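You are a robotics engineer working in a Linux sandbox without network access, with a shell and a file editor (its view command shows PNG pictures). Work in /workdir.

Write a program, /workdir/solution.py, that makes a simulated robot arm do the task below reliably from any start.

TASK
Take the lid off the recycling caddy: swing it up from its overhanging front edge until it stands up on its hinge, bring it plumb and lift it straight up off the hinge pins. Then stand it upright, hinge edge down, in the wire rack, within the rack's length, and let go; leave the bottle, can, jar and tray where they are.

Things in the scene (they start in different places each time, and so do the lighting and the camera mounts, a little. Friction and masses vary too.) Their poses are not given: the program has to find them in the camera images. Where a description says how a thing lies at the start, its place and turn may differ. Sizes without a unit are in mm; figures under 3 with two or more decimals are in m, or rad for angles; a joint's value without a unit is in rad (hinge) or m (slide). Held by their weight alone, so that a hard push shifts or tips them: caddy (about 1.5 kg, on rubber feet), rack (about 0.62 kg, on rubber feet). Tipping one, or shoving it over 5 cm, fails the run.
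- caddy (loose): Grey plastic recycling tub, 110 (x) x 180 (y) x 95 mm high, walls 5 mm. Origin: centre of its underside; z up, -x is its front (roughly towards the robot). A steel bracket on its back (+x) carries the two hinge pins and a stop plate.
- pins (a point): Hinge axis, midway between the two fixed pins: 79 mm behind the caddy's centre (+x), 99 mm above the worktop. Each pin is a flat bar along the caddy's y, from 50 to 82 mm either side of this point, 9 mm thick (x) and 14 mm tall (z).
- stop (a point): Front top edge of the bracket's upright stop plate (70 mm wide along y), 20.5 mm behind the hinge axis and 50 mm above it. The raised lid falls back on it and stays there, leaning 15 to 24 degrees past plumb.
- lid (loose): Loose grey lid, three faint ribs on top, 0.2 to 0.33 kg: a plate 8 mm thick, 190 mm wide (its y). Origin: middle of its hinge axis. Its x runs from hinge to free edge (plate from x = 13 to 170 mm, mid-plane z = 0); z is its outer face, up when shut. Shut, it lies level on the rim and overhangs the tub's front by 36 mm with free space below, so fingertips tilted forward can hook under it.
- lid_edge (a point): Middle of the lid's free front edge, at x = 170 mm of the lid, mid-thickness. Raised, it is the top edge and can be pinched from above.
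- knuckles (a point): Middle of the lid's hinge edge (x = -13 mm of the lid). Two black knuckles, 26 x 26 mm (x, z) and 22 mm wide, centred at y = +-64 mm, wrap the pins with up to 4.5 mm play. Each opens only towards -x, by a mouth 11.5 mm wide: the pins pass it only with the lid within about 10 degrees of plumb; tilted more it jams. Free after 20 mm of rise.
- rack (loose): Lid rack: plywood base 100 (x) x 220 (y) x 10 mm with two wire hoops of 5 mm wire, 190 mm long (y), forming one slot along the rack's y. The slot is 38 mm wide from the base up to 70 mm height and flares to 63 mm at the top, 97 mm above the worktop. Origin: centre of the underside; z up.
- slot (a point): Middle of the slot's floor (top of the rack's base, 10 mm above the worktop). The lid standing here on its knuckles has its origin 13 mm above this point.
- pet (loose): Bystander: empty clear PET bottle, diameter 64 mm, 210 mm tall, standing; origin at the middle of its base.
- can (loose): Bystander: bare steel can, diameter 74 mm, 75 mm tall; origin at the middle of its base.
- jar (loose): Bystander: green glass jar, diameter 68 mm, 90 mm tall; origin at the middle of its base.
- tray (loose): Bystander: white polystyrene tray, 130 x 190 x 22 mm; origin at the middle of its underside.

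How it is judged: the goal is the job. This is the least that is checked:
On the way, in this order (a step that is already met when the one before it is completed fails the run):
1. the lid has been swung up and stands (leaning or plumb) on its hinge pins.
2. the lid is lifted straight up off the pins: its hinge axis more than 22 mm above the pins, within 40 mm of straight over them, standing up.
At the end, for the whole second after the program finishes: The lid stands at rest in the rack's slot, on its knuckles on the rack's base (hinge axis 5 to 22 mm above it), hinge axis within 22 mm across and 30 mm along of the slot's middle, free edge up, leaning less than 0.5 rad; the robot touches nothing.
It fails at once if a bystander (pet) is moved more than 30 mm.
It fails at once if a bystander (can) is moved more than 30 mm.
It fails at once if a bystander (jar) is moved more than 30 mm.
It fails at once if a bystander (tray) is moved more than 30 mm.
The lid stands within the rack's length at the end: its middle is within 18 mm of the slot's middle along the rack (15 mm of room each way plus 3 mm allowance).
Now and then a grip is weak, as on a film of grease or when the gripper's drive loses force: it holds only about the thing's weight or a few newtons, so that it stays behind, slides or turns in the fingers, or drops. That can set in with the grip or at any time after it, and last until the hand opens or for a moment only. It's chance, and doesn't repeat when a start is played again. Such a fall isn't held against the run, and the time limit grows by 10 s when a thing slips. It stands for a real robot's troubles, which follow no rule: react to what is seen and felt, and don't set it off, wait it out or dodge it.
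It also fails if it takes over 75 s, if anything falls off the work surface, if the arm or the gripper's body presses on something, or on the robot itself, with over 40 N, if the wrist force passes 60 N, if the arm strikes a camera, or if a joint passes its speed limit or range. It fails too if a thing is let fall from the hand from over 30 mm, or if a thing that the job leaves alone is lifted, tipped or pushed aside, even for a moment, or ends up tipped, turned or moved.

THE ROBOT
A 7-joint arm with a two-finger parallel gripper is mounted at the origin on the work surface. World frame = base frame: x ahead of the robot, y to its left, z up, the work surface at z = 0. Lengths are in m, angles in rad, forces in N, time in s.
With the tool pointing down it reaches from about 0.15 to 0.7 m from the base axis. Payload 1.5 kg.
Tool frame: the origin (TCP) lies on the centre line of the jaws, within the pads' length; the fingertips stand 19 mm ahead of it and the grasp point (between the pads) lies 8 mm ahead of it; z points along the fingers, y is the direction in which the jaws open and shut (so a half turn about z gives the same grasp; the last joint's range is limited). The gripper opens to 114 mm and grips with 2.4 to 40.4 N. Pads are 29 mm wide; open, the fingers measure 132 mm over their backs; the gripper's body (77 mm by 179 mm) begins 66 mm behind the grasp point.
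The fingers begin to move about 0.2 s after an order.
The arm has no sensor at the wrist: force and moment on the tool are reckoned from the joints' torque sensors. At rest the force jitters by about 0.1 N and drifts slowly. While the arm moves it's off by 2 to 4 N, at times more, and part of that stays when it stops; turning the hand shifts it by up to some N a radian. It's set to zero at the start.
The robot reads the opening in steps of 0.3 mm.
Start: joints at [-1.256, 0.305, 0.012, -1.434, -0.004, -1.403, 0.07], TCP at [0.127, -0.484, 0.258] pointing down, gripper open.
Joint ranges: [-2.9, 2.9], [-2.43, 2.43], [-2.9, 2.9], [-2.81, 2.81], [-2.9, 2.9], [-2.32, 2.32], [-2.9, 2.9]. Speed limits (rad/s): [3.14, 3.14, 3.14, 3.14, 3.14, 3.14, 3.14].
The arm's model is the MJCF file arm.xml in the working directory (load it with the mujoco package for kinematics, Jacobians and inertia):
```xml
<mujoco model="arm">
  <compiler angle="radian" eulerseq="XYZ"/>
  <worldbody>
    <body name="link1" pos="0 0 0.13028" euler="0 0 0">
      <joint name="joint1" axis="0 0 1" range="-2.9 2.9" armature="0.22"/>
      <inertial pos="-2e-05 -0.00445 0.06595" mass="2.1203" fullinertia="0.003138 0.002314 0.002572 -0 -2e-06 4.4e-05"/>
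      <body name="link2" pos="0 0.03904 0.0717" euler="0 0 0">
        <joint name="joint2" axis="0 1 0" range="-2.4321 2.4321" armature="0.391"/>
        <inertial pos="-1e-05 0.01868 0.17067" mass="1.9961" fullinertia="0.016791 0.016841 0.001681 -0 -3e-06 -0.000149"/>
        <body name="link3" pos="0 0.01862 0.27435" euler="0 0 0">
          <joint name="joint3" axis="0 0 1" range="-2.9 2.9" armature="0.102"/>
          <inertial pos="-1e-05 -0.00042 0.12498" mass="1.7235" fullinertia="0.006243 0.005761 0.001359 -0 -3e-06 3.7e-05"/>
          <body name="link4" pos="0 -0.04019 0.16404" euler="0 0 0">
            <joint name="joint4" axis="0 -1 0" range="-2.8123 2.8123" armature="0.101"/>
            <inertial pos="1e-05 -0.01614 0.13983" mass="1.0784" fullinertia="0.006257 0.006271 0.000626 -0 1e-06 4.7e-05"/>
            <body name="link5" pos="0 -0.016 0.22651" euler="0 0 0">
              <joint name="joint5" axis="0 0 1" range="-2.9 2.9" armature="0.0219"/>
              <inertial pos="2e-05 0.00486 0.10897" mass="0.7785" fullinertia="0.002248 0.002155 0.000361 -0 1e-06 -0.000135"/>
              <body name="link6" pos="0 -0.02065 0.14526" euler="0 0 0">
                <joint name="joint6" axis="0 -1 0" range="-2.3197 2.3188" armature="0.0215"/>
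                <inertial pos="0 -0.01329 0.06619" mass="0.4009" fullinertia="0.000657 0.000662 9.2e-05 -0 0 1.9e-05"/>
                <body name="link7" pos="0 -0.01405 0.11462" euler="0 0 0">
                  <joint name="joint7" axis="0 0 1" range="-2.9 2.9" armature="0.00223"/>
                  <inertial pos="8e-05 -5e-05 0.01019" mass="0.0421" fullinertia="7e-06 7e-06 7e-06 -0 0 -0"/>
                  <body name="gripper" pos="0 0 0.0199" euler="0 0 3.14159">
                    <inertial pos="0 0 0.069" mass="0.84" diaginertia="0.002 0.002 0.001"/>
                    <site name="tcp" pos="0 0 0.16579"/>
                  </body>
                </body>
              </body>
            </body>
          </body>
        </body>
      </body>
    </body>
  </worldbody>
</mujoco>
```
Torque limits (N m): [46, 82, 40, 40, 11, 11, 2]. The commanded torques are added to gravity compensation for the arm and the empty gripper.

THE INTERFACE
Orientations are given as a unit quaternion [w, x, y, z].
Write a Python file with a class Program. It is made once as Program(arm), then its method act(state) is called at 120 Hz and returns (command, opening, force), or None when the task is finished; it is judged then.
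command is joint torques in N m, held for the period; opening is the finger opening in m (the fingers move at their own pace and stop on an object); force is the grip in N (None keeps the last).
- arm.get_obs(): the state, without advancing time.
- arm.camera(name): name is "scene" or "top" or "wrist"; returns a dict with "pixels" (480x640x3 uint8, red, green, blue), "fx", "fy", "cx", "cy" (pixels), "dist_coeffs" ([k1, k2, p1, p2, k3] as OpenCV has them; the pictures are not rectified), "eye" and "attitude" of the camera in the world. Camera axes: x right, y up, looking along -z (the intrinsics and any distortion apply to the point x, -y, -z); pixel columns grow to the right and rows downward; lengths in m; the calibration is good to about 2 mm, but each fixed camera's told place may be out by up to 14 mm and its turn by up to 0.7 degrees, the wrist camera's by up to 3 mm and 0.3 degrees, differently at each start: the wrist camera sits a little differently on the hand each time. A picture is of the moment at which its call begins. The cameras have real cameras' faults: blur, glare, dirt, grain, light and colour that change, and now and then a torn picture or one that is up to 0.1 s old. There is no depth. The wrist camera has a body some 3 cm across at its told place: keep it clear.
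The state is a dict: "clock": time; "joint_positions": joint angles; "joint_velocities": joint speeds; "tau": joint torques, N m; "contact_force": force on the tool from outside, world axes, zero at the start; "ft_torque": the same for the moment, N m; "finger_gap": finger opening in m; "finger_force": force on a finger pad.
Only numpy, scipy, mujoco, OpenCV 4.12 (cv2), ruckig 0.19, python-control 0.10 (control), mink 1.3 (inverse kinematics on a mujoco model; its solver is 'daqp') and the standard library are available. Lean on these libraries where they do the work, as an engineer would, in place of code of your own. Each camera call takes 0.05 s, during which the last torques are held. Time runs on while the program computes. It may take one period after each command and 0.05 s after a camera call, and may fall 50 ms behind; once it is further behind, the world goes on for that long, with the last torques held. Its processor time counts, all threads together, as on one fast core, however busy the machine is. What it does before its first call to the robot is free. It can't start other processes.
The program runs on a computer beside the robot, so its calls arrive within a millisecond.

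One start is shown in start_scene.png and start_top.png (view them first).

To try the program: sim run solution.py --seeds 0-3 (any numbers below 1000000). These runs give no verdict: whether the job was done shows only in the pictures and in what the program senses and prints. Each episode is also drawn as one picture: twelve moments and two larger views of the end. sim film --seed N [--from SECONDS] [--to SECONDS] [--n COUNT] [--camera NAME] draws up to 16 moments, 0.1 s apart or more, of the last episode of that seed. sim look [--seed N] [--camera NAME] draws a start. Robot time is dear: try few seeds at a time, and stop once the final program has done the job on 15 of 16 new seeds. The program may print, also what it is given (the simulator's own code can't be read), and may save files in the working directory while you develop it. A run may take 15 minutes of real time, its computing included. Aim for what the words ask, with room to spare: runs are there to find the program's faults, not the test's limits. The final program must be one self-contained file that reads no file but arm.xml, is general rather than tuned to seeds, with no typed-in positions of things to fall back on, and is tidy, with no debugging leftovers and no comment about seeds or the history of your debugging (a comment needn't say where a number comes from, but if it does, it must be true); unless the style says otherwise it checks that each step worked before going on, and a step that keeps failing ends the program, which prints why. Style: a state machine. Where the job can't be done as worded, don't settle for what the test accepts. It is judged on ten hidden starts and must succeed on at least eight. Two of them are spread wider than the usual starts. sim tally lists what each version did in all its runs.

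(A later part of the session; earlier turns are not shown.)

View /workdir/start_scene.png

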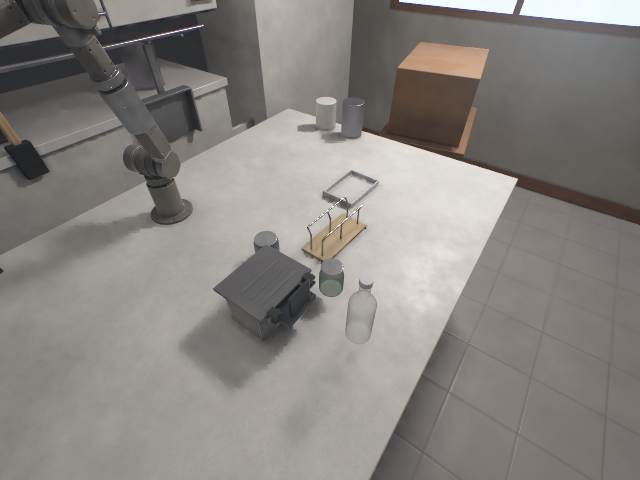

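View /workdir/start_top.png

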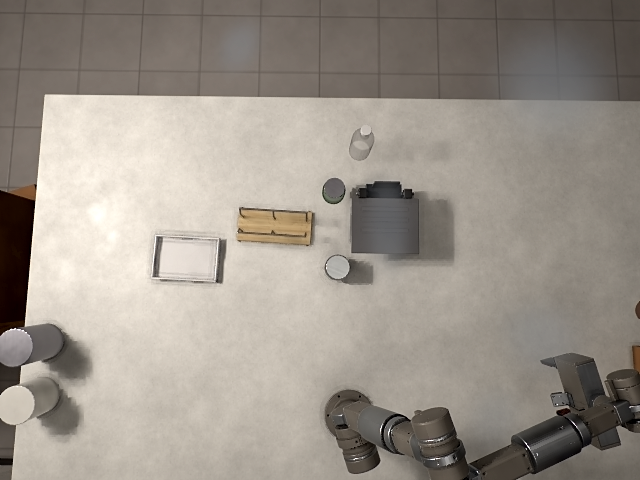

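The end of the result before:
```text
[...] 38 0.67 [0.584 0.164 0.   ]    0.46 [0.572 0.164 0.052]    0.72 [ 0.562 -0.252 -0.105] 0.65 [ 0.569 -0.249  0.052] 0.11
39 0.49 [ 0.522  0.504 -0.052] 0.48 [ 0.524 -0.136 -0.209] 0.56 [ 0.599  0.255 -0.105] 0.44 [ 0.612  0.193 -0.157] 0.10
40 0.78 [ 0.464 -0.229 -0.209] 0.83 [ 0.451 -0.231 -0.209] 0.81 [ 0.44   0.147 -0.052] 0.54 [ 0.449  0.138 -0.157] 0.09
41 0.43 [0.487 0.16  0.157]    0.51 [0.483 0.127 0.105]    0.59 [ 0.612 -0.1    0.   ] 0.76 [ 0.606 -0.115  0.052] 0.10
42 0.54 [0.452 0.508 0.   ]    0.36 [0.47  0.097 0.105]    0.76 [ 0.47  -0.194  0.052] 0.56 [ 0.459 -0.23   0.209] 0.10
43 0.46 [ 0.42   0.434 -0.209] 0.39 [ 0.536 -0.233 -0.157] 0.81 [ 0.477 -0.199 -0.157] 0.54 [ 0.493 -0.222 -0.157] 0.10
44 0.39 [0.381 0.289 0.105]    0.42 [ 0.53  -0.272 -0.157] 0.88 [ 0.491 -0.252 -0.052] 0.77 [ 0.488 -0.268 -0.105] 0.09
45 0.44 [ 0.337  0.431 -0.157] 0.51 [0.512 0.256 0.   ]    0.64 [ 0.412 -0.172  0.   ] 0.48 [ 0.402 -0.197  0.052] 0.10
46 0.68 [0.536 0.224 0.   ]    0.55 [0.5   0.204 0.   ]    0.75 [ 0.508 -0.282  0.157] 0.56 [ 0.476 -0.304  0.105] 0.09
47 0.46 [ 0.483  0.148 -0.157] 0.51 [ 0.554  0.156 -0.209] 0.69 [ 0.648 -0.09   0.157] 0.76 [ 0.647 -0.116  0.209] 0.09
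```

```bash
cd /workdir; python - <<'E'
s=open('dev/coarse.py').read()
s=s.replace("""        score=(sides.mean(0)+sides.min(0))/2*""","""        inside=cv2.blur(img,(2*b-3,2*a-3)); around=cv2.blur(img,(4*b+1,4*a+1))
        score=(sides.mean(0)+sides.min(0)+2*np.tanh((inside-around)/(2*contrast)))/4*""")
open('dev/coarse.py','w').write(s)
E
python dev/coarse.py | cut -c1-130
cat > dev/probe1_tail.py <<'E'
import mujoco,mink,pickle,os,time
from ruckig import Ruckig,InputParameter,Trajectory
DT=1/120
def tool(yaw,tilt=0):
    # y along caddy +x
    return rot_z(yaw)@Rotation.from_euler('y',-tilt).as_matrix()@np.array([[0,1,0],[1,0,0],[0,0,-1.]])
class Program:
    def __init__(s,arm):
        s.arm=arm
        s.m=mujoco.MjModel.from_xml_path('arm.xml');s.m.opt.gravity[:]=0;s.d=mujoco.MjData(s.m)
        s.cfg=mink.Configuration(s.m);s.task=mink.FrameTask('tcp','site',1,0.3,lm_damping=0.1)
        s.post=mink.PostureTask(s.m,cost=[0,0,0.02,0,0,0,0])
        s.post.set_target(np.zeros(7))
        s.lim=[mink.ConfigurationLimit(s.m)]
        s.g=s.run();s.I=np.zeros(7);s.log=[];s.shots=[];s.gap=0.114;s.hold=False
    def ik(s,p,R,q):
        s.cfg.update(q);s.task.set_target(mink.SE3.from_rotation_and_translation(mink.SO3.from_matrix(R),np.array(p)))
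        for i in range(30):
            v=mink.solve_ik(s.cfg,[s.task,s.post],1.0,'daqp',damping=1e-3,limits=s.lim);s.cfg.integrate_inplace(v,1.0)
        return s.cfg.q.copy()
    def move(s,q):
        i=InputParameter(7);i.current_position=s.q;i.target_position=q;i.max_velocity=[1.2]*6+[2];i.max_acceleration=[2.5]*6+[5];i.max_jerk=[12]*7
        tr=Trajectory(7);Ruckig(7).calculate(i,tr)
        yield
        t0=s.st['clock']
        while s.st['clock']-t0<tr.duration+0.6:
            s.q,s.v,s.a=map(np.array,tr.at_time(min(tr.duration,s.st['clock']-t0)));yield
    def shot(s,c):
        s.hold=True;yield
        r=s.arm.camera(c);s.shots.append((c,s.st,r));s.hold=False
        for i in range(8):yield
        return View(r)
    def run(s):
        s.q=s.st['joint_positions'].copy();s.v=np.zeros(7);s.a=np.zeros(7)
        top=yield from s.shot('top');sc=yield from s.shot('scene')
        s.hold=True;yield
        lid=max((search(v,darkness,(.0785,.095),.103,.15,-1) for v in (top,sc)),key=lambda r:r[0])[1]
        rack=max((search(v,woodiness,RACK_HALF,.01,.12,1) for v in (top,sc)),key=lambda r:r[0])[1]
        print(lid,rack);s.hold=False
        for o,z in ((rack,.27),(lid,.29)):
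            for k in (0,np.pi):
                R=tool(o[2]+k)
                p=np.r_[o[:2],z]+R[:,0]*0.0
                q=s.ik(p,R,np.array([np.arctan2(o[1],o[0]),.4,0,-1.3,0,-1.4,-1.57 if k else 1.57]));print(q.round(2))
                yield from s.move(q)
                yield from s.shot('wrist');yield from s.shot('wrist')
        yield from s.shot('top');yield from s.shot('scene')
        s.gap=0.0
        for i in range(240):yield
        yield from s.shot('wrist')
        pickle.dump((s.log,s.shots,lid,rack),open('dev/p1_%d.pkl'%time.time(),'wb'))
    def act(s,st):
        s.st=st
        try:next(s.g)
        except StopIteration:return None
        q,v=st['joint_positions'],st['joint_velocities']
        s.d.qpos[:]=q;s.d.qvel[:]=s.v;mujoco.mj_forward(s.m,s.d);M=np.zeros((7,7));mujoco.mj_fullM(s.m,s.d,M)
        w=25;e=s.q-q
        s.I+=M@e*w*w*4*DT
        tau=s.I+s.d.qfrc_bias+M@(s.a+w*w*e+(0 if s.hold else 1.6*w*(s.v-v)))
        s.log.append((st,s.q,s.v,s.a,tau,s.I.copy()))
        return np.clip(tau,-np.array([46,82,40,40,11,11,2]),[46,82,40,40,11,11,2]),s.gap,20
E
(sed '/^if __name__/,$d' dev/coarse.py; cat dev/probe1_tail.py) > probe1.py; sim run probe1.py --seeds 11
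```

```text
0 0.63 [ 0.547  0.084 -0.209] 0.54 [ 0.606 -0.002  0.628] 0.77 [ 0.55  -0.19   0.052] 0.68 [ 0.55  -0.212  0.105] 0.12
1 0.75 [ 0.55  -0.157  0.209] 0.56 [ 0.635 -0.216 -0.628] 0.77 [0.388 0.236 0.   ]    0.51 [ 0.398  0.186 -0.052] 0.18
2 0.73 [ 0.562  0.232 -0.209] 0.63 [ 0.596  0.147 -0.105] 0.83 [ 0.515 -0.128 -0.262] 0.74 [ 0.513 -0.148 -0.157] 0.18
3 0.63 [ 0.592 -0.152  0.   ] 0.54 [ 0.592 -0.163 -0.209] 0.76 [ 0.577  0.203 -0.157] 0.69 [ 0.538  0.213 -0.105] 0.18
4 0.79 [ 0.504  0.129 -0.157] 0.64 [ 0.519  0.086 -0.262] 0.82 [ 0.567 -0.27  -0.157] 0.61 [ 0.59  -0.291 -0.105] 0.12
5 0.80 [ 0.428 -0.266 -0.105] 0.77 [ 0.413 -0.292 -0.052] 0.69 [ 0.511  0.302 -0.157] 0.46 [ 0.495  0.246 -0.262] 0.13
6 0.84 [ 0.497  0.318 -0.105] 0.61 [ 0.633  0.171 -0.262] 0.83 [ 0.631 -0.195 -0.157] 0.62 [ 0.648 -0.224 -0.052] 0.13
7 0.78 [ 0.514 -0.247 -0.105] 0.67 [ 0.536 -0.236  0.   ] 0.82 [0.388 0.298 0.105]    0.66 [0.371 0.279 0.209]    0.12
8 0.63 [0.472 0.303 0.105]    0.58 [0.564 0.179 0.262]    0.77 [ 0.414 -0.051 -0.105] 0.54 [ 0.456 -0.098 -0.157] 0.11
9 0.56 [ 0.508 -0.177  0.157] 0.62 [ 0.514 -0.241  0.157] 0.77 [0.583 0.091 0.209]    0.58 [0.586 0.039 0.209]    0.14
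10 0.65 [ 0.523  0.118 -0.157] 0.64 [ 0.537  0.037 -0.628] 0.81 [ 0.605 -0.122  0.105] 0.59 [ 0.578 -0.155  0.209] 0.12
11 0.56 [ 0.39   0.289 -0.209] 0.69 [0.558 0.224 0.157]    0.17 [0.6   0.087 0.209]    0.59 [ 0.388 -0.249 -0.157] 0.12
12 0.62 [ 0.426 -0.176 -0.209] 0.63 [ 0.51  -0.269 -0.157] 0.83 [ 0.588  0.3   -0.209] 0.59 [ 0.58   0.251 -0.157] 0.12
13 0.82 [ 0.483 -0.261 -0.157] 0.63 [ 0.485 -0.273 -0.262] 0.76 [ 0.488  0.117 -0.209] 0.62 [ 0.499  0.087 -0.262] 0.12
14 0.62 [ 0.526 -0.095 -0.105] 0.57 [ 0.516 -0.155  0.105] 0.72 [0.624 0.264 0.   ]    0.68 [0.571 0.214 0.157]    0.12
15 0.71 [ 0.449  0.183 -0.209] 0.61 [ 0.491  0.092 -0.209] 0.80 [ 0.458 -0.281 -0.105] 0.70 [ 0.456 -0.302 -0.052] 0.11
16 0.63 [ 0.508 -0.289  0.209] 0.58 [ 0.576 -0.316  0.   ] 0.85 [0.522 0.222 0.157]    0.65 [0.526 0.194 0.157]    0.11
17 0.74 [ 0.558  0.203 -0.105] 0.61 [ 0.643  0.109 -0.628] 0.75 [ 0.436 -0.168  0.   ] 0.60 [ 0.449 -0.171  0.052] 0.12
18 0.75 [ 0.472 -0.202 -0.157] 0.68 [ 0.548 -0.237 -0.262] 0.63 [0.56  0.136 0.   ]    0.62 [0.548 0.128 0.   ]    0.12
19 0.61 [ 0.609 -0.112 -0.105] 0.65 [ 0.619 -0.189 -0.209] 0.80 [0.479 0.327 0.052]    0.56 [0.496 0.256 0.   ]    0.13
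20 0.78 [ 0.548 -0.14   0.   ] 0.61 [ 0.606 -0.191  0.052] 0.63 [0.413 0.276 0.209]    0.63 [0.393 0.201 0.314]    0.13
21 0.63 [ 0.501  0.197 -0.105] 0.43 [ 0.498  0.142 -0.157] 0.84 [ 0.428 -0.098 -0.157] 0.52 [ 0.448 -0.145 -0.052] 0.12
22 0.83 [ 0.58  -0.112  0.105] 0.62 [ 0.59  -0.119  0.052] 0.69 [0.541 0.225 0.157]    0.59 [0.545 0.21  0.209]    0.13
23 0.58 [ 0.52   0.232 -0.157] 0.56 [ 0.64   0.103 -0.262] 0.74 [ 0.438 -0.035 -0.157] 0.60 [ 0.458 -0.065 -0.209] 0.13
24 0.75 [ 0.413 -0.276 -0.052] 0.64 [ 0.484 -0.3    0.   ] 0.87 [ 0.408  0.126 -0.209] 0.67 [ 0.41   0.099 -0.157] 0.13
25 0.55 [ 0.607  0.061 -0.105] 0.52 [ 0.601  0.001 -0.105] 0.72 [ 0.427 -0.185  0.105] 0.66 [ 0.408 -0.195  0.105] 0.13
26 0.81 [0.54  0.272 0.   ]    0.64 [0.599 0.188 0.262]    0.78 [ 0.457 -0.146 -0.209] 0.64 [ 0.471 -0.158 -0.105] 0.13
27 0.67 [ 0.438 -0.207 -0.105] 0.60 [ 0.528 -0.232 -0.105] 0.70 [ 0.411  0.306 -0.157] 0.67 [ 0.422  0.276 -0.157] 0.13
28 0.62 [ 0.374  0.195 -0.262] 0.57 [ 0.555  0.066 -0.209] 0.72 [ 0.557 -0.192  0.209] 0.65 [ 0.606 -0.227  0.209] 0.13
29 0.62 [ 0.53   0.319 -0.157] 0.47 [ 0.501  0.274 -0.209] 0.78 [ 0.466 -0.351 -0.052] 0.60 [ 0.463 -0.323 -0.052] 0.13
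30 0.62 [0.367 0.321 0.052]    0.62 [0.448 0.235 0.419]    0.82 [ 0.601 -0.052 -0.157] 0.66 [ 0.627 -0.093 -0.157] 0.13
31 0.65 [ 0.548 -0.147 -0.052] 0.60 [ 0.584 -0.172  0.   ] 0.79 [ 0.537  0.132 -0.157] 0.69 [ 0.563  0.098 -0.105] 0.13
32 0.85 [ 0.572 -0.14   0.   ] 0.61 [ 0.631 -0.175 -0.052] 0.86 [0.483 0.163 0.052]    0.76 [0.445 0.139 0.105]    0.13
33 0.66 [ 0.574 -0.192 -0.209] 0.60 [ 0.643 -0.232 -0.314] 0.75 [0.604 0.26  0.   ]    0.63 [0.572 0.232 0.052]    0.13
34 0.69 [0.471 0.327 0.052]    0.61 [0.431 0.27  0.105]    0.81 [ 0.528 -0.23   0.157] 0.73 [ 0.552 -0.272  0.262] 0.13
35 0.86 [ 0.457 -0.316  0.209] 0.59 [ 0.615 -0.342  0.157] 0.75 [0.421 0.278 0.209]    0.67 [0.44  0.224 0.209]    0.12
36 0.67 [ 0.575  0.177 -0.105] 0.60 [ 0.603  0.102 -0.105] 0.74 [ 0.447 -0.231  0.157] 0.70 [ 0.474 -0.296  0.157] 0.13
37 0.70 [ 0.422 -0.25   0.105] 0.61 [ 0.508 -0.26   0.   ] 0.67 [ 0.565  0.208 -0.157] 0.50 [ 0.598  0.171 -0.209] 0.13
38 0.74 [0.584 0.164 0.   ]    0.57 [0.572 0.164 0.052]    0.73 [ 0.559 -0.251 -0.052] 0.56 [ 0.569 -0.249  0.052] 0.13
39 0.55 [ 0.496 -0.08  -0.105] 0.64 [ 0.524 -0.136 -0.209] 0.52 [ 0.599  0.255 -0.105] 0.52 [ 0.612  0.193 -0.157] 0.14
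40 0.77 [ 0.464 -0.229 -0.209] 0.75 [ 0.451 -0.231 -0.209] 0.78 [ 0.44   0.147 -0.052] 0.56 [ 0.449  0.138 -0.157] 0.14
41 0.53 [0.486 0.164 0.157]    0.57 [0.507 0.124 0.524]    0.61 [ 0.612 -0.1    0.   ] 0.68 [ 0.606 -0.115  0.052] 0.13
42 0.61 [0.568 0.144 0.   ]    0.56 [0.543 0.053 0.105]    0.75 [ 0.47  -0.194  0.052] 0.59 [ 0.459 -0.23   0.209] 0.20
43 0.65 [0.548 0.151 0.052]    0.57 [ 0.607  0.066 -0.628] 0.80 [ 0.477 -0.199 -0.157] 0.55 [ 0.493 -0.222 -0.157] 0.13
44 0.55 [ 0.434  0.344 -0.052] 0.56 [0.503 0.187 0.157]    0.87 [ 0.491 -0.252 -0.052] 0.72 [ 0.488 -0.268 -0.105] 0.13
45 0.63 [0.568 0.262 0.157]    0.66 [ 0.629  0.156 -0.367] 0.67 [ 0.412 -0.172  0.   ] 0.53 [ 0.402 -0.197  0.052] 0.14
46 0.76 [0.536 0.224 0.   ]    0.63 [0.581 0.14  0.209]    0.78 [ 0.508 -0.282  0.157] 0.54 [ 0.476 -0.304  0.105] 0.13
47 0.62 [ 0.483  0.148 -0.157] 0.59 [ 0.612  0.096 -0.157] 0.74 [ 0.648 -0.09   0.157] 0.69 [ 0.647 -0.116  0.209] 0.13
seed 11: ran (17.72 s, 0.23 s of it while the program computed)
  peaks (forces smoothed over 0.04 s; joint_speed as a share of its limit): {'wrist_N': 23.96, 'joint_speed': 0.81}
  printed:
    [0.55770322 0.2237819  0.15707963] [ 0.38758774 -0.24948644 -0.15707963]
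    [-0.21  1.43 -2.34 -1.52  1.45 -2.32  2.9 ]
    [-0.5   0.21 -0.   -1.52  0.   -1.41  1.23]
    [ 0.44  0.55  0.   -0.98 -0.   -1.61 -1.29]
    [-0.33  1.27  2.46 -1.65 -1.11 -2.32 -2.9 ]
seed 11 drawn, picture: /workdir/pics/film_2_11.png
1 run
```

```bash
cd /workdir; cat > /tmp/a.py <<'E'
import pickle,glob,numpy as np,cv2,mujoco
from scipy.spatial.transform import Rotation
np.set_printoptions(precision=4,suppress=True,linewidth=150)
log,shots,lid,rack=pickle.load(open(sorted(glob.glob('dev/p1_*'))[-1],'rb'))
im=[s[2]['pixels'][...,::-1] for s in shots]
im=[im[i] for i in (0,1,2,4,6,8,10,11,12)]
cv2.imwrite('/tmp/m.png',np.vstack([np.hstack(im[i*3:i*3+3]) for i in range(3)]))
m=mujoco.MjModel.from_xml_path('arm.xml');d=mujoco.MjData(m)
for c,st,r in shots:
    if c!='wrist':continue
    d.qpos[:]=st['joint_positions'];mujoco.mj_forward(m,d);R=d.site_xmat.reshape(3,3)
    print(R.T@(r['eye']-d.site_xpos[0]),Rotation.from_matrix(R.T@Rotation.from_quat(np.roll(r['attitude'],-1)).as_matrix()).as_euler('xyz'))
try:
    import matplotlib;matplotlib.use('Agg');import matplotlib.pyplot as P
except Exception as e: print(e);raise
t=np.array([l[0]['clock'] for l in log]);g=lambda k:np.array([l[0][k] for l in log])
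f,ax=P.subplots(6,1,figsize=(18,16))
ax[0].plot(t,np.array([l[1] for l in log])-g('joint_positions'));ax[0].legend(list('1234567'));ax[1].plot(t,g('joint_velocities'));ax[2].plot(t,[l[5] for l in log]);ax[3].plot(t,g('contact_force'));ax[4].plot(t,[l[4] for l in log]);ax[5].plot(t,g('finger_gap'))
P.tight_layout();P.savefig('/tmp/p.png')
E
python /tmp/a.py
```

View /tmp/m.png

View /workdir/pics/film_2_11.png

```text
[ 0.0711  0.0011 -0.1453] [2.8924 0.0014 1.5697]
[ 0.0712  0.001  -0.1453] [2.8926 0.0003 1.5706]
[ 0.0712  0.0008 -0.1454] [2.893  0.0004 1.5671]
[ 0.0712  0.001  -0.1453] [2.8926 0.0004 1.5706]
[ 0.0712  0.0007 -0.1453] [2.8926 0.0003 1.5656]
[ 0.0712  0.001  -0.1453] [2.8926 0.0004 1.5706]
[ 0.0712  0.001  -0.1453] [2.8927 0.0003 1.5707]
[ 0.0712  0.0011 -0.1453] [2.8927 0.0003 1.5705]
[ 0.0712  0.0011 -0.1453] [2.8926 0.0003 1.5706]
```

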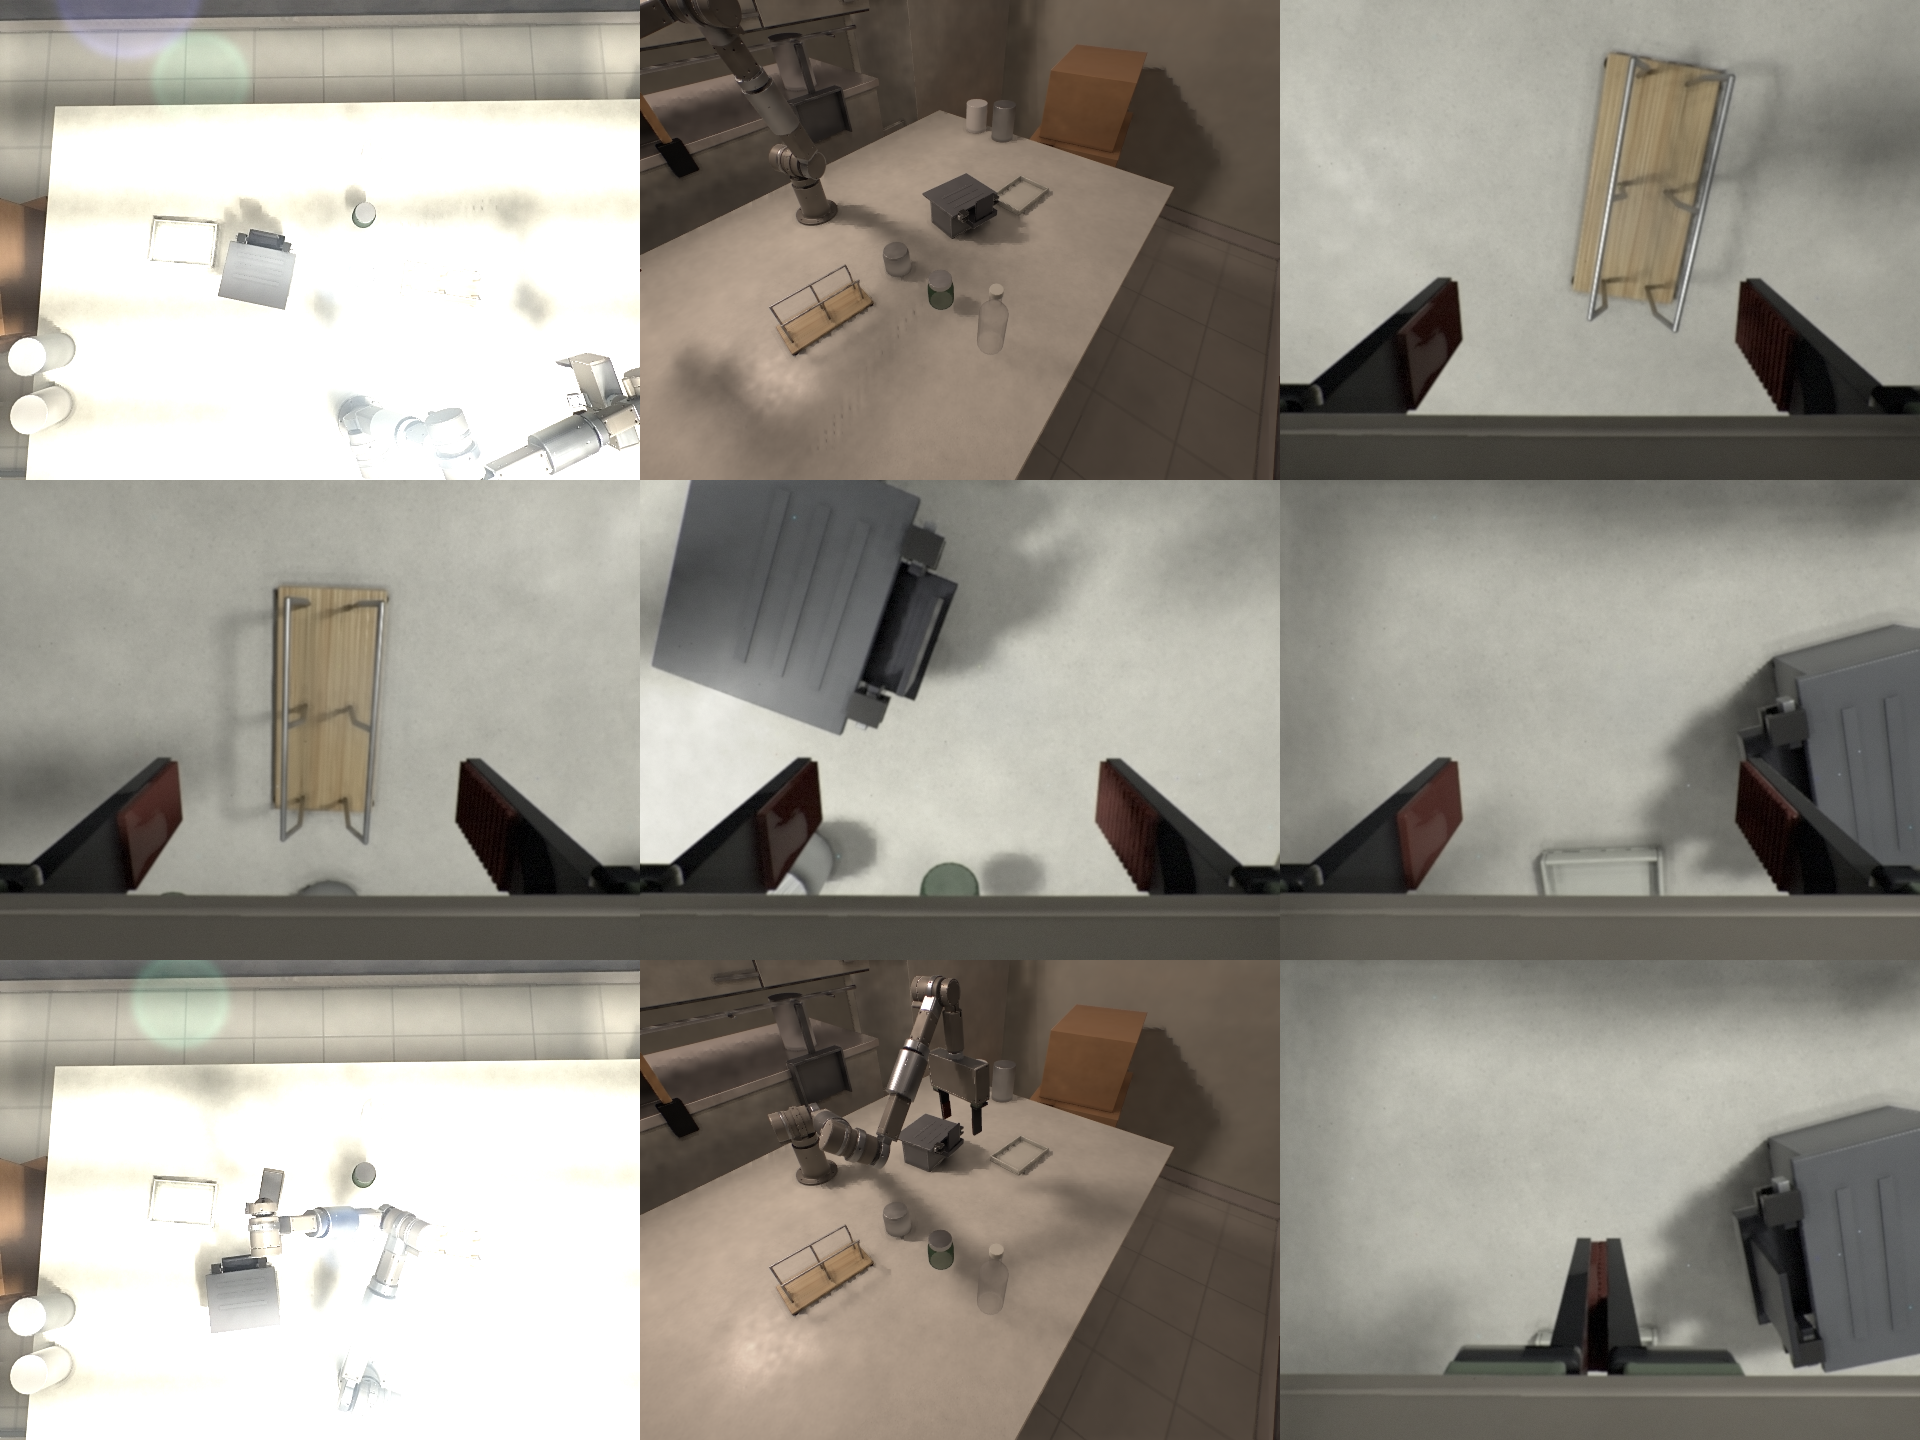

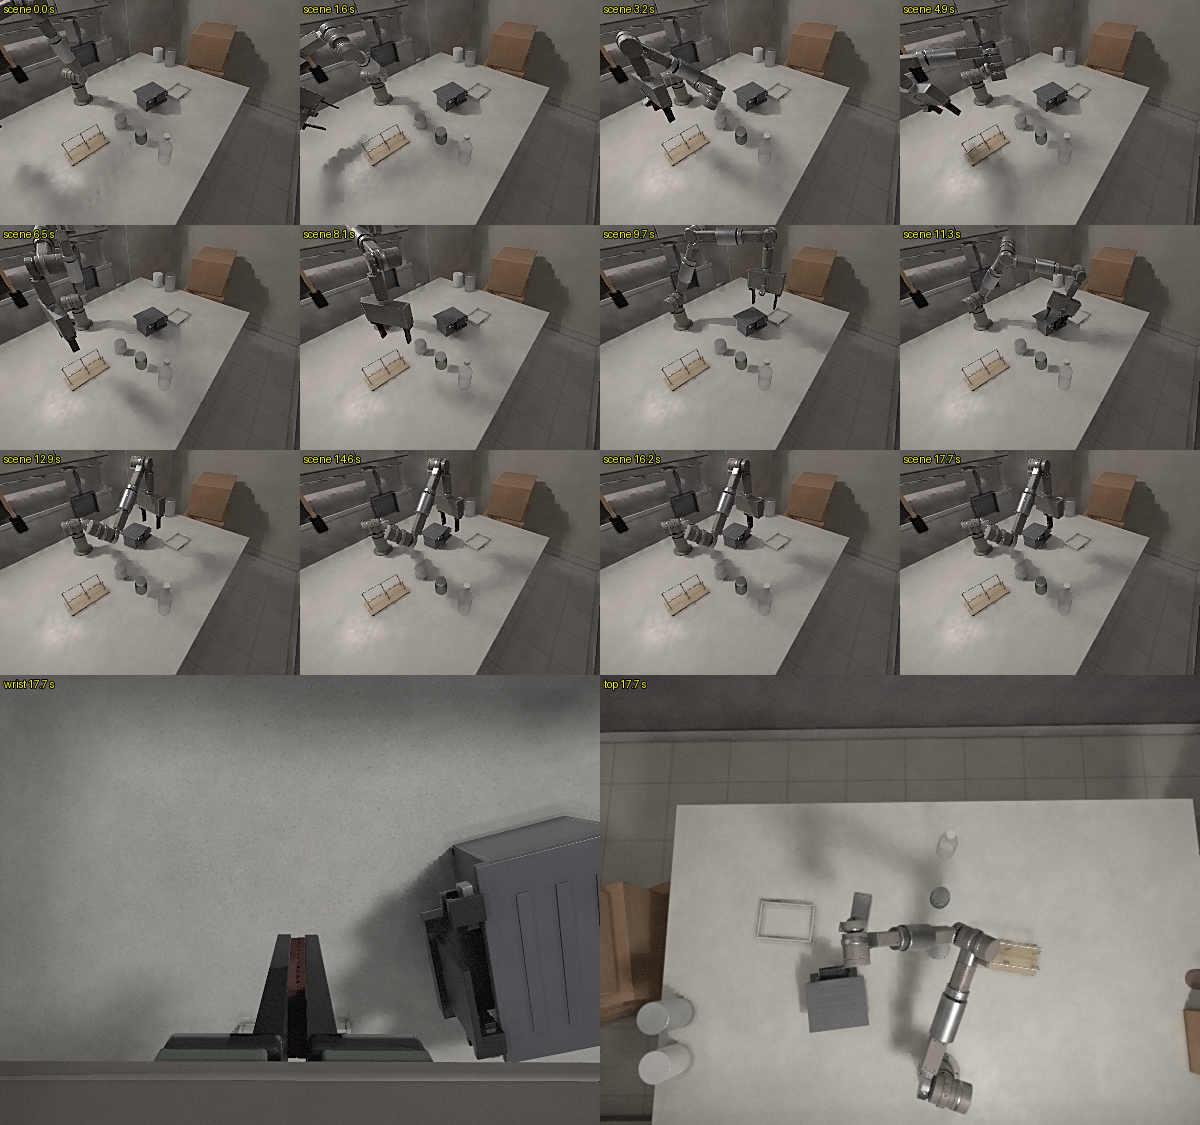

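View /tmp/p.png

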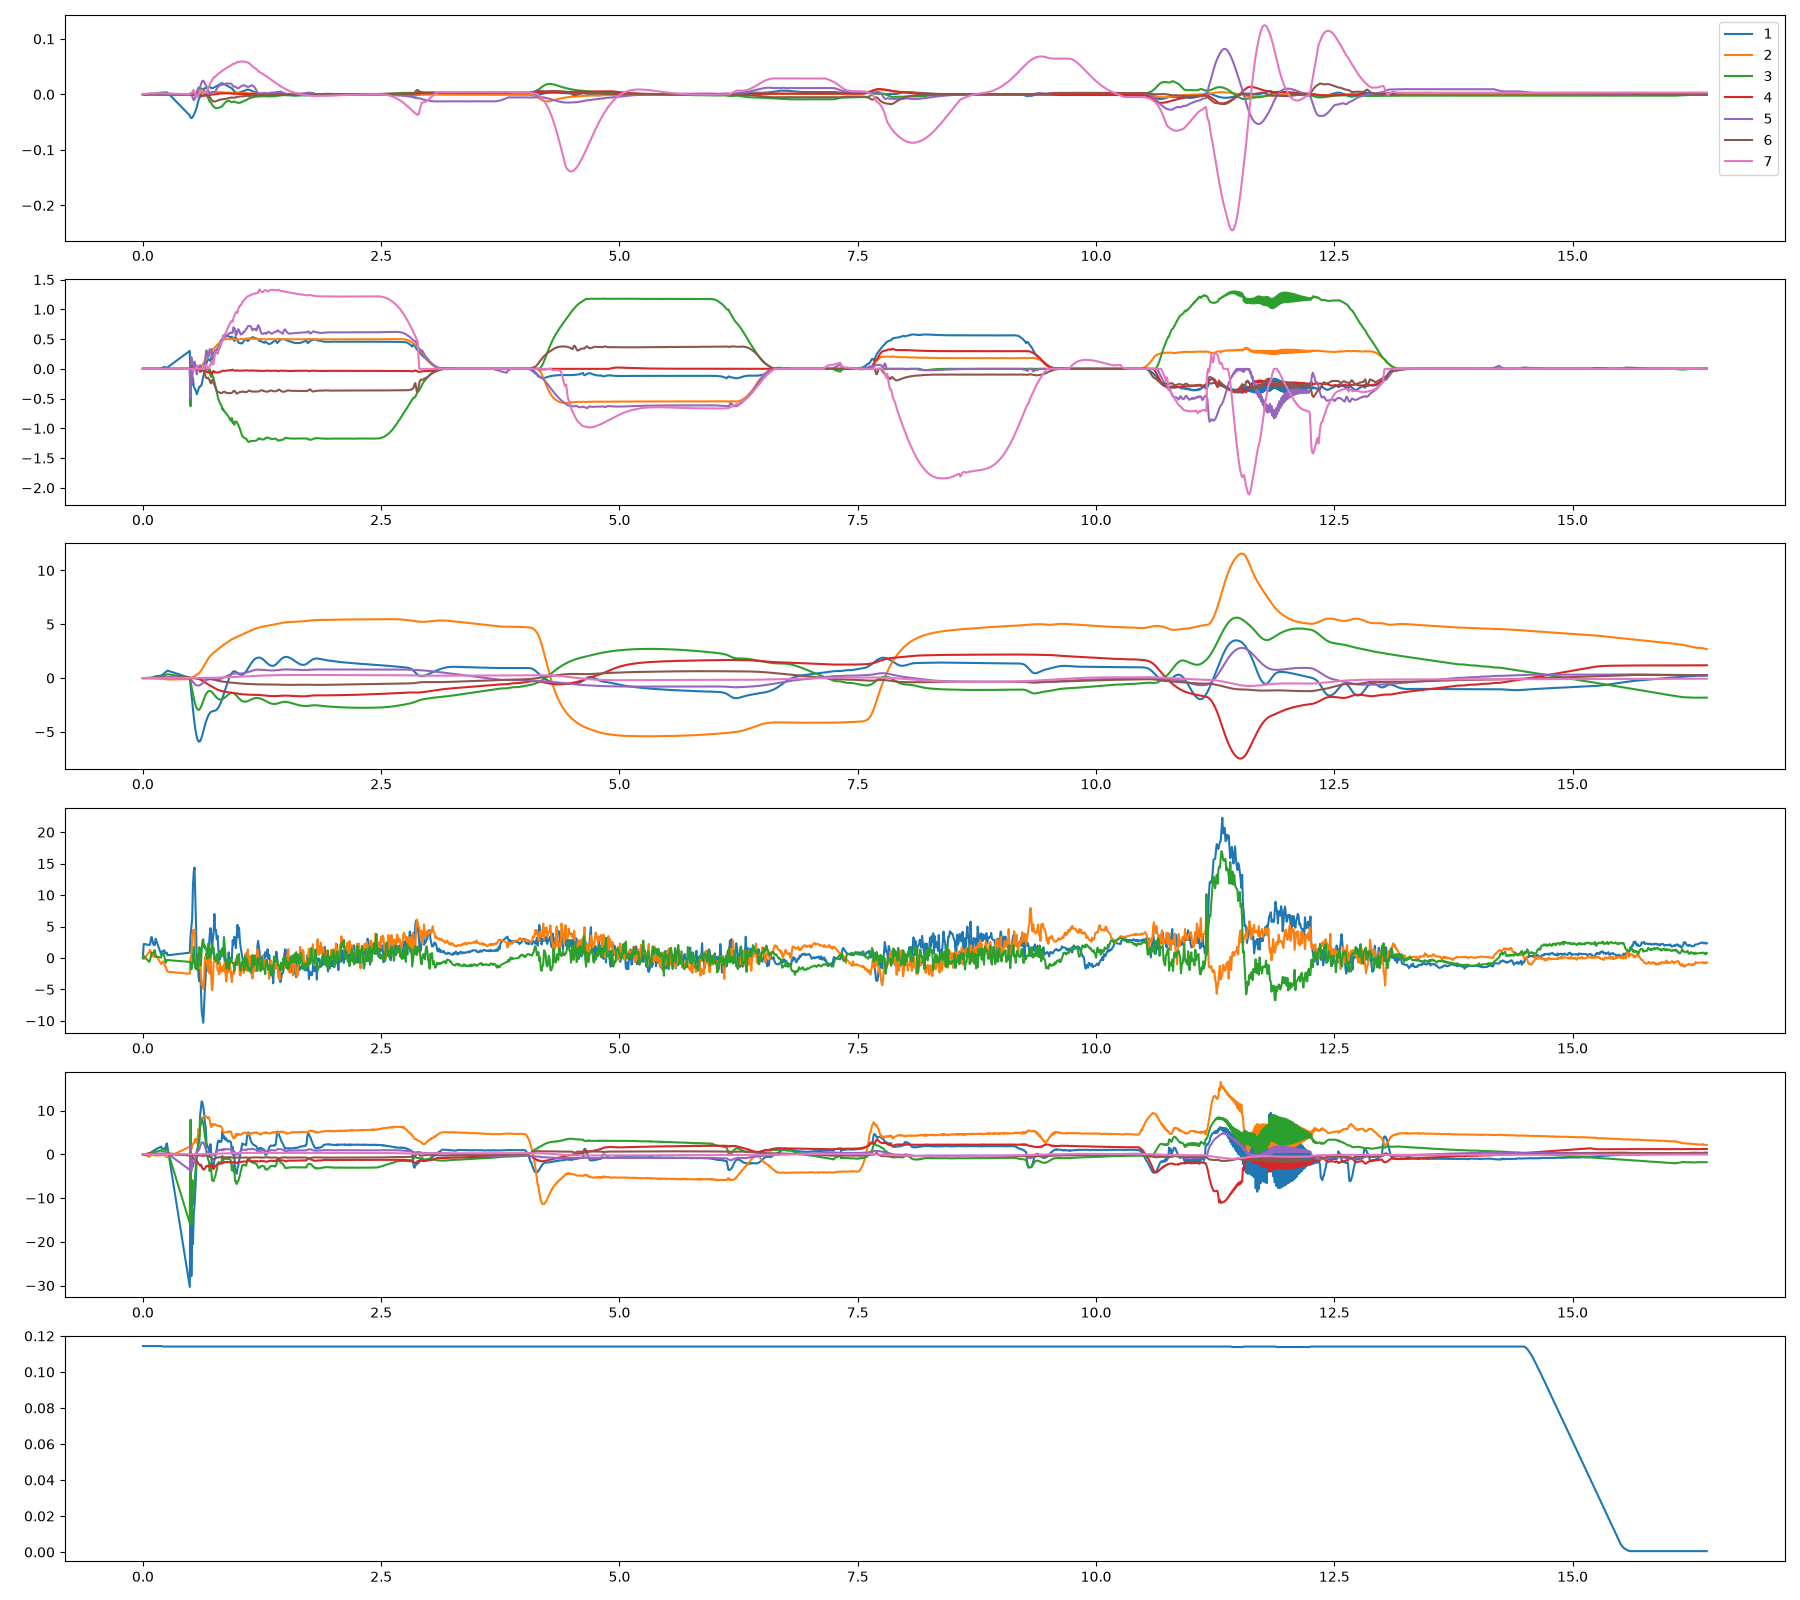

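```bash
cd /workdir; cat > /tmp/b.py <<'E'
import pickle,glob,numpy as np,mujoco
np.set_printoptions(precision=4,suppress=True,linewidth=150)
log,shots,lid,rack=pickle.load(open(sorted(glob.glob('dev/p1_*'))[-1],'rb'))
m=mujoco.MjModel.from_xml_path('arm.xml');d=mujoco.MjData(m)
import matplotlib;matplotlib.use('Agg');import matplotlib.pyplot as P
t=np.array([l[0]['clock'] for l in log]);g=lambda k:np.array([l[0][k] for l in log])
q=g('joint_positions');v=g('joint_velocities');tm=g('tau');u=np.array([l[4] for l in log])
G=[];ID=[]
for l in log:
    d.qpos[:]=l[0]['joint_positions'];d.qvel[:]=0;mujoco.mj_forward(m,d);G.append(d.qfrc_bias.copy())
    d.qvel[:]=l[2];mujoco.mj_forward(m,d);M=np.zeros((7,7));mujoco.mj_fullM(m,d,M);ID.append(d.qfrc_bias+M@l[3]-G[-1])
G=np.array(G);ID=np.array(ID)
f,ax=P.subplots(7,2,figsize=(20,18),width_ratios=[3,1])
for j in range(7):
    ax[j,0].plot(t,u[:,j]-ID[:,j],t,tm[:,j]-G[:,j]-ID[:,j],t,v[:,j]*[3,3,2,2,.5,.5,.1][j]);L=[5,8,4,4,1.5,1.2,.4][j];ax[j,0].set_ylim(-L,L);ax[j,0].grid()
    k=(t>11.5)&(t<11.8);ax[j,1].plot(t[k],u[k,j],'.-',t[k],tm[k,j]-G[k,j],'.-',t[k],(v[k,j]-v[k,j].mean())*20,'.-')
P.tight_layout();P.savefig('/tmp/p.png')
print(np.unique(np.diff(t).round(4),return_counts=True));k=(t>3.6)&(t<3.7);print(q[k],v[k])
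E
python /tmp/b.py
```

View /tmp/p.png

```text
(array([0.0083, 0.0084, 0.0583, 0.0584, 0.2334]), array([1236,  614,    7,    6,    1]))
[[-0.2102  1.4356 -2.3425 -1.5258  1.4671 -2.3226  2.8961]
 [-0.2103  1.4356 -2.3425 -1.5258  1.467  -2.3225  2.8961]
 [-0.2103  1.4356 -2.3426 -1.5258  1.4671 -2.3226  2.8961]
 [-0.2103  1.4356 -2.3426 -1.5259  1.4671 -2.3226  2.8961]
 [-0.2102  1.4356 -2.3426 -1.5258  1.4671 -2.3226  2.8961]
 [-0.2103  1.4356 -2.3426 -1.5258  1.4671 -2.3226  2.8961]
 [-0.2103  1.4356 -2.3426 -1.5258  1.467  -2.3226  2.8961]
 [-0.2103  1.4356 -2.3425 -1.5258  1.4671 -2.3226  2.8961]
 [-0.2103  1.4356 -2.3426 -1.5259  1.467  -2.3226  2.8961]
 [-0.2103  1.4356 -2.3426 -1.5259  1.4671 -2.3226  2.8961]
 [-0.2103  1.4356 -2.3426 -1.5258  1.4671 -2.3225  2.8961]] [[-0.0003  0.0002  0.0001 -0.0001  0.0003 -0.     -0.0004]
 [-0.0003  0.      0.0004 -0.0002  0.0003 -0.0001  0.0005]
 [ 0.0003 -0.0001 -0.0004  0.0001  0.0001  0.0004 -0.0007]
 [-0.0005 -0.0003 -0.0004  0.0004 -0.0003  0.0003  0.0001]
 [ 0.0005  0.0003 -0.0001  0.0002  0.0003  0.0005  0.0004]
 [ 0.0005 -0.0001  0.0002 -0.0002 -0.0005  0.0001 -0.0002]
 [-0.0004 -0.0004  0.      0.0002  0.0002  0.      0.0001]
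 [ 0.0002  0.0001 -0.0001 -0.0005  0.0001 -0.0007  0.0002]
 [-0.0009  0.0001 -0.0002 -0.0001 -0.0001 -0.0007 -0.0002]
 [ 0.0005  0.0006  0.0004 -0.0001 -0.0003  0.0002 -0.0003]
 [-0.0001 -0.0001  0.0002 -0.0003 -0.0119 -0.0006  0.0004]]
```

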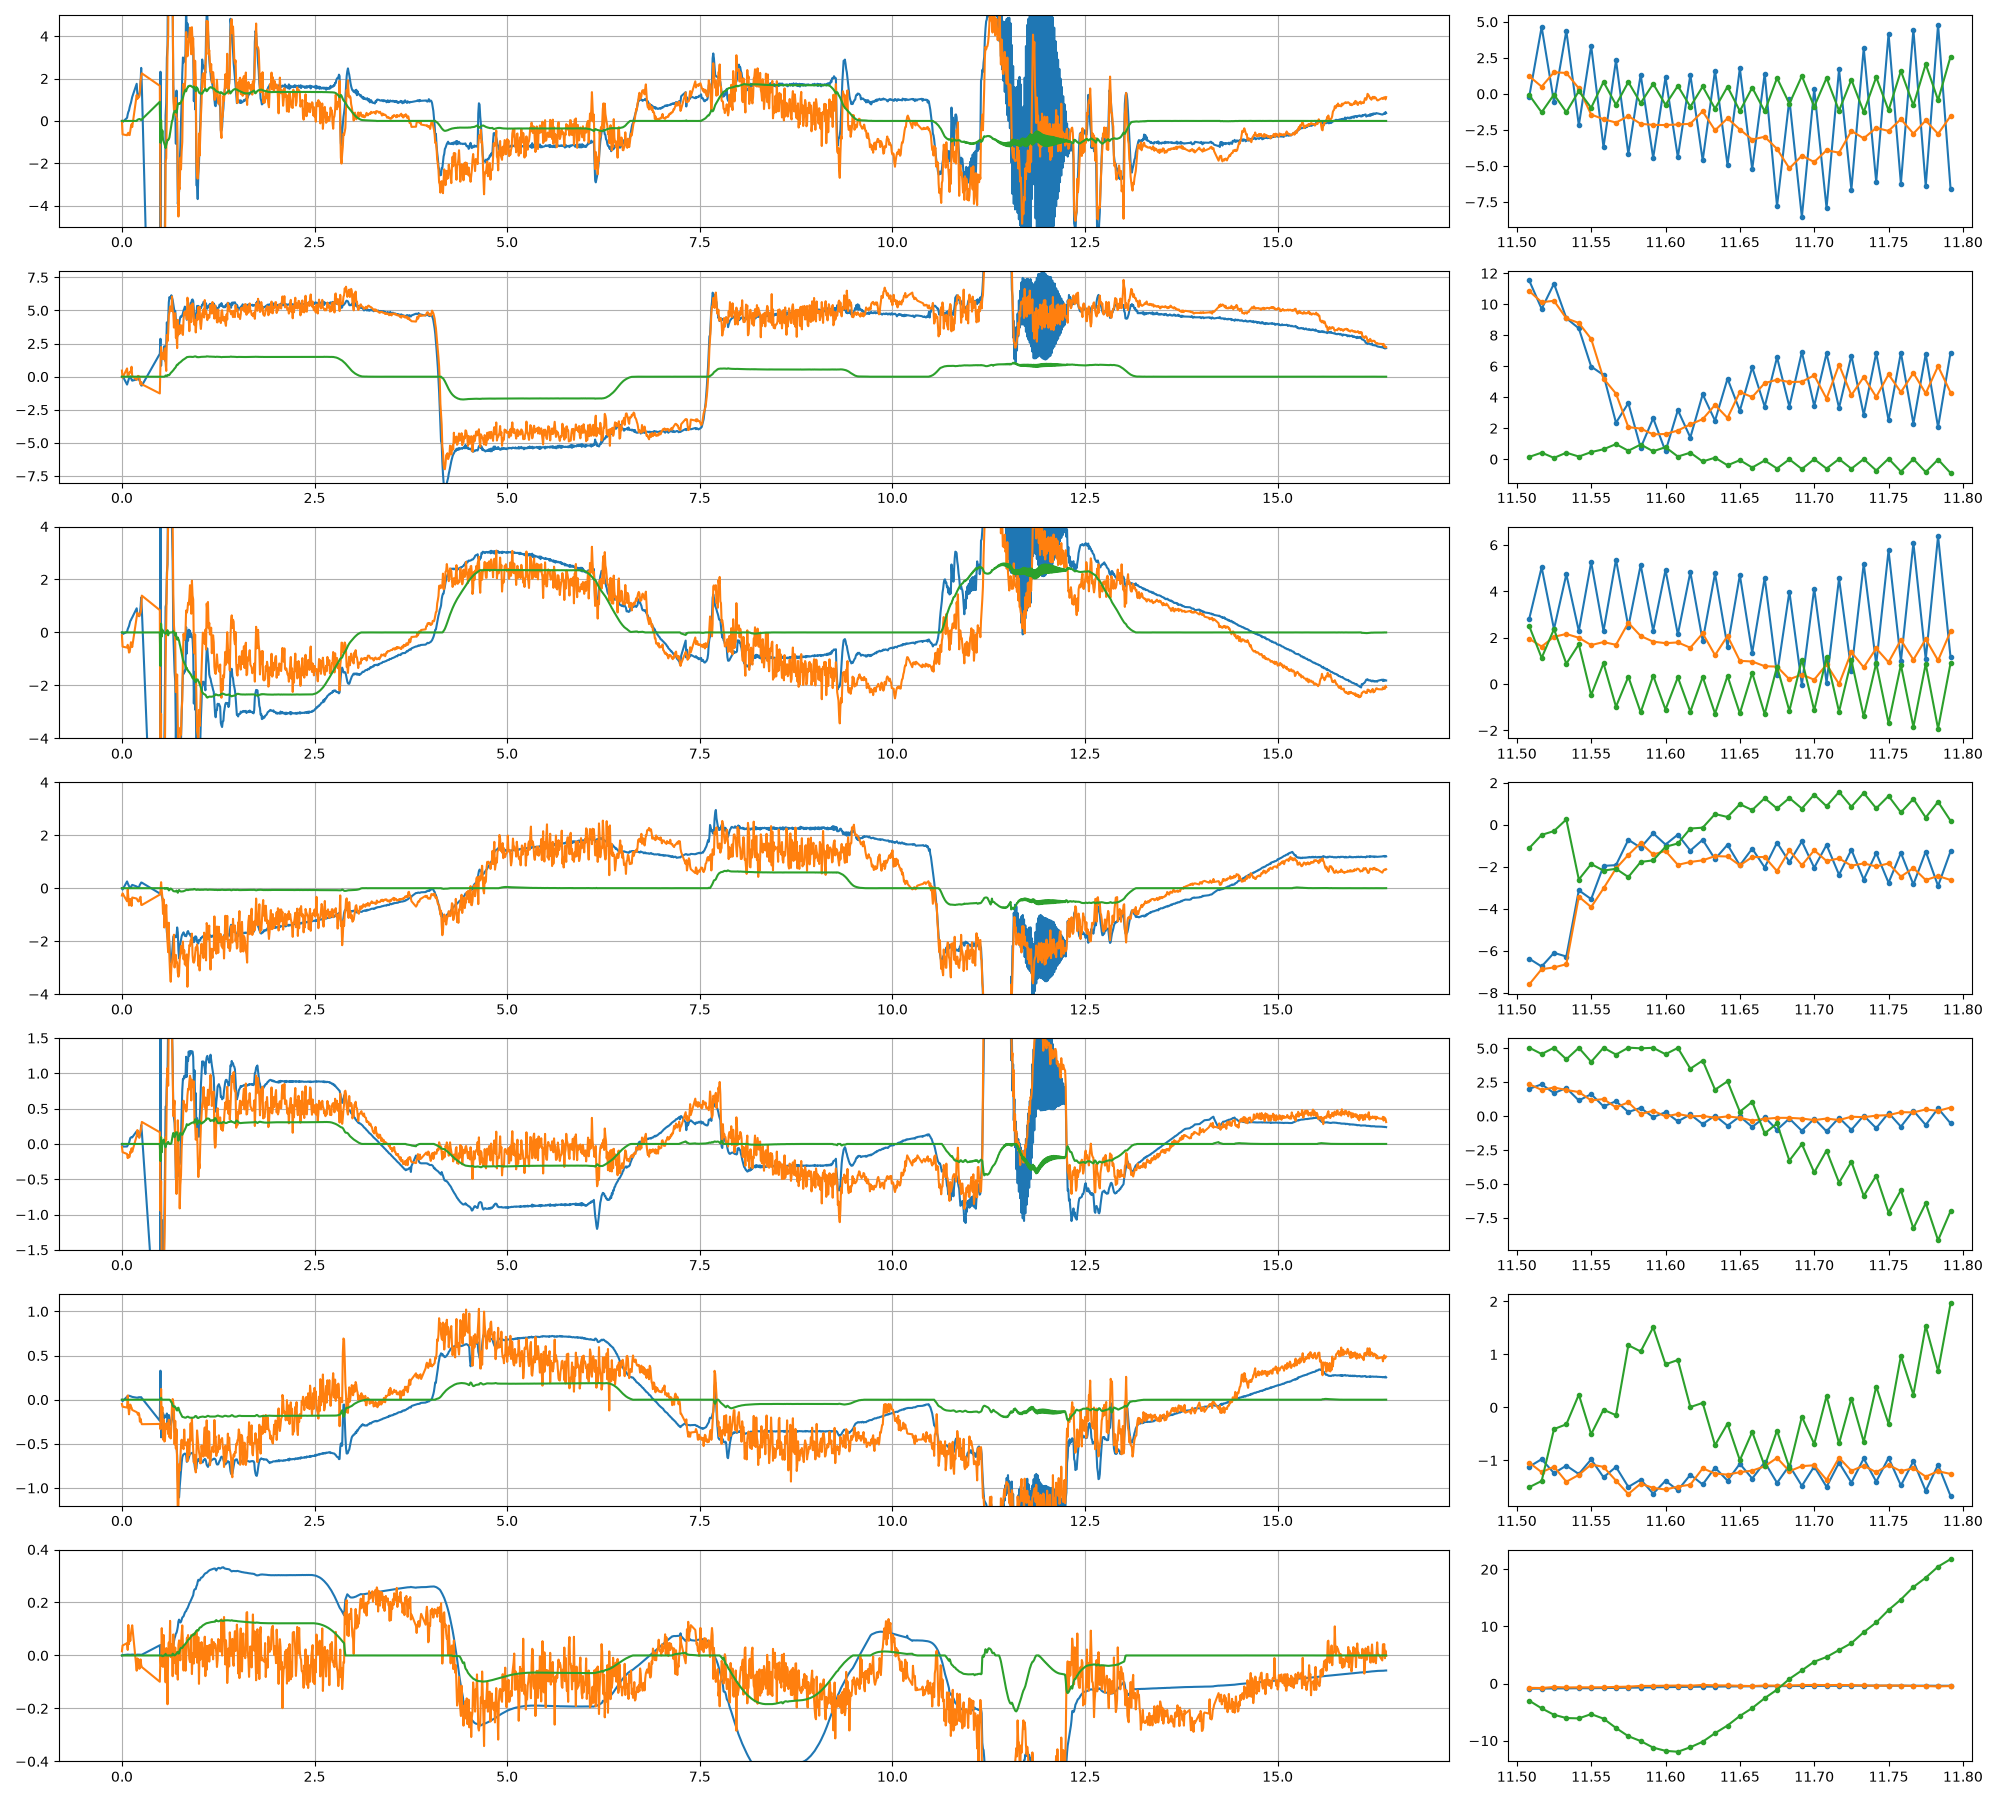

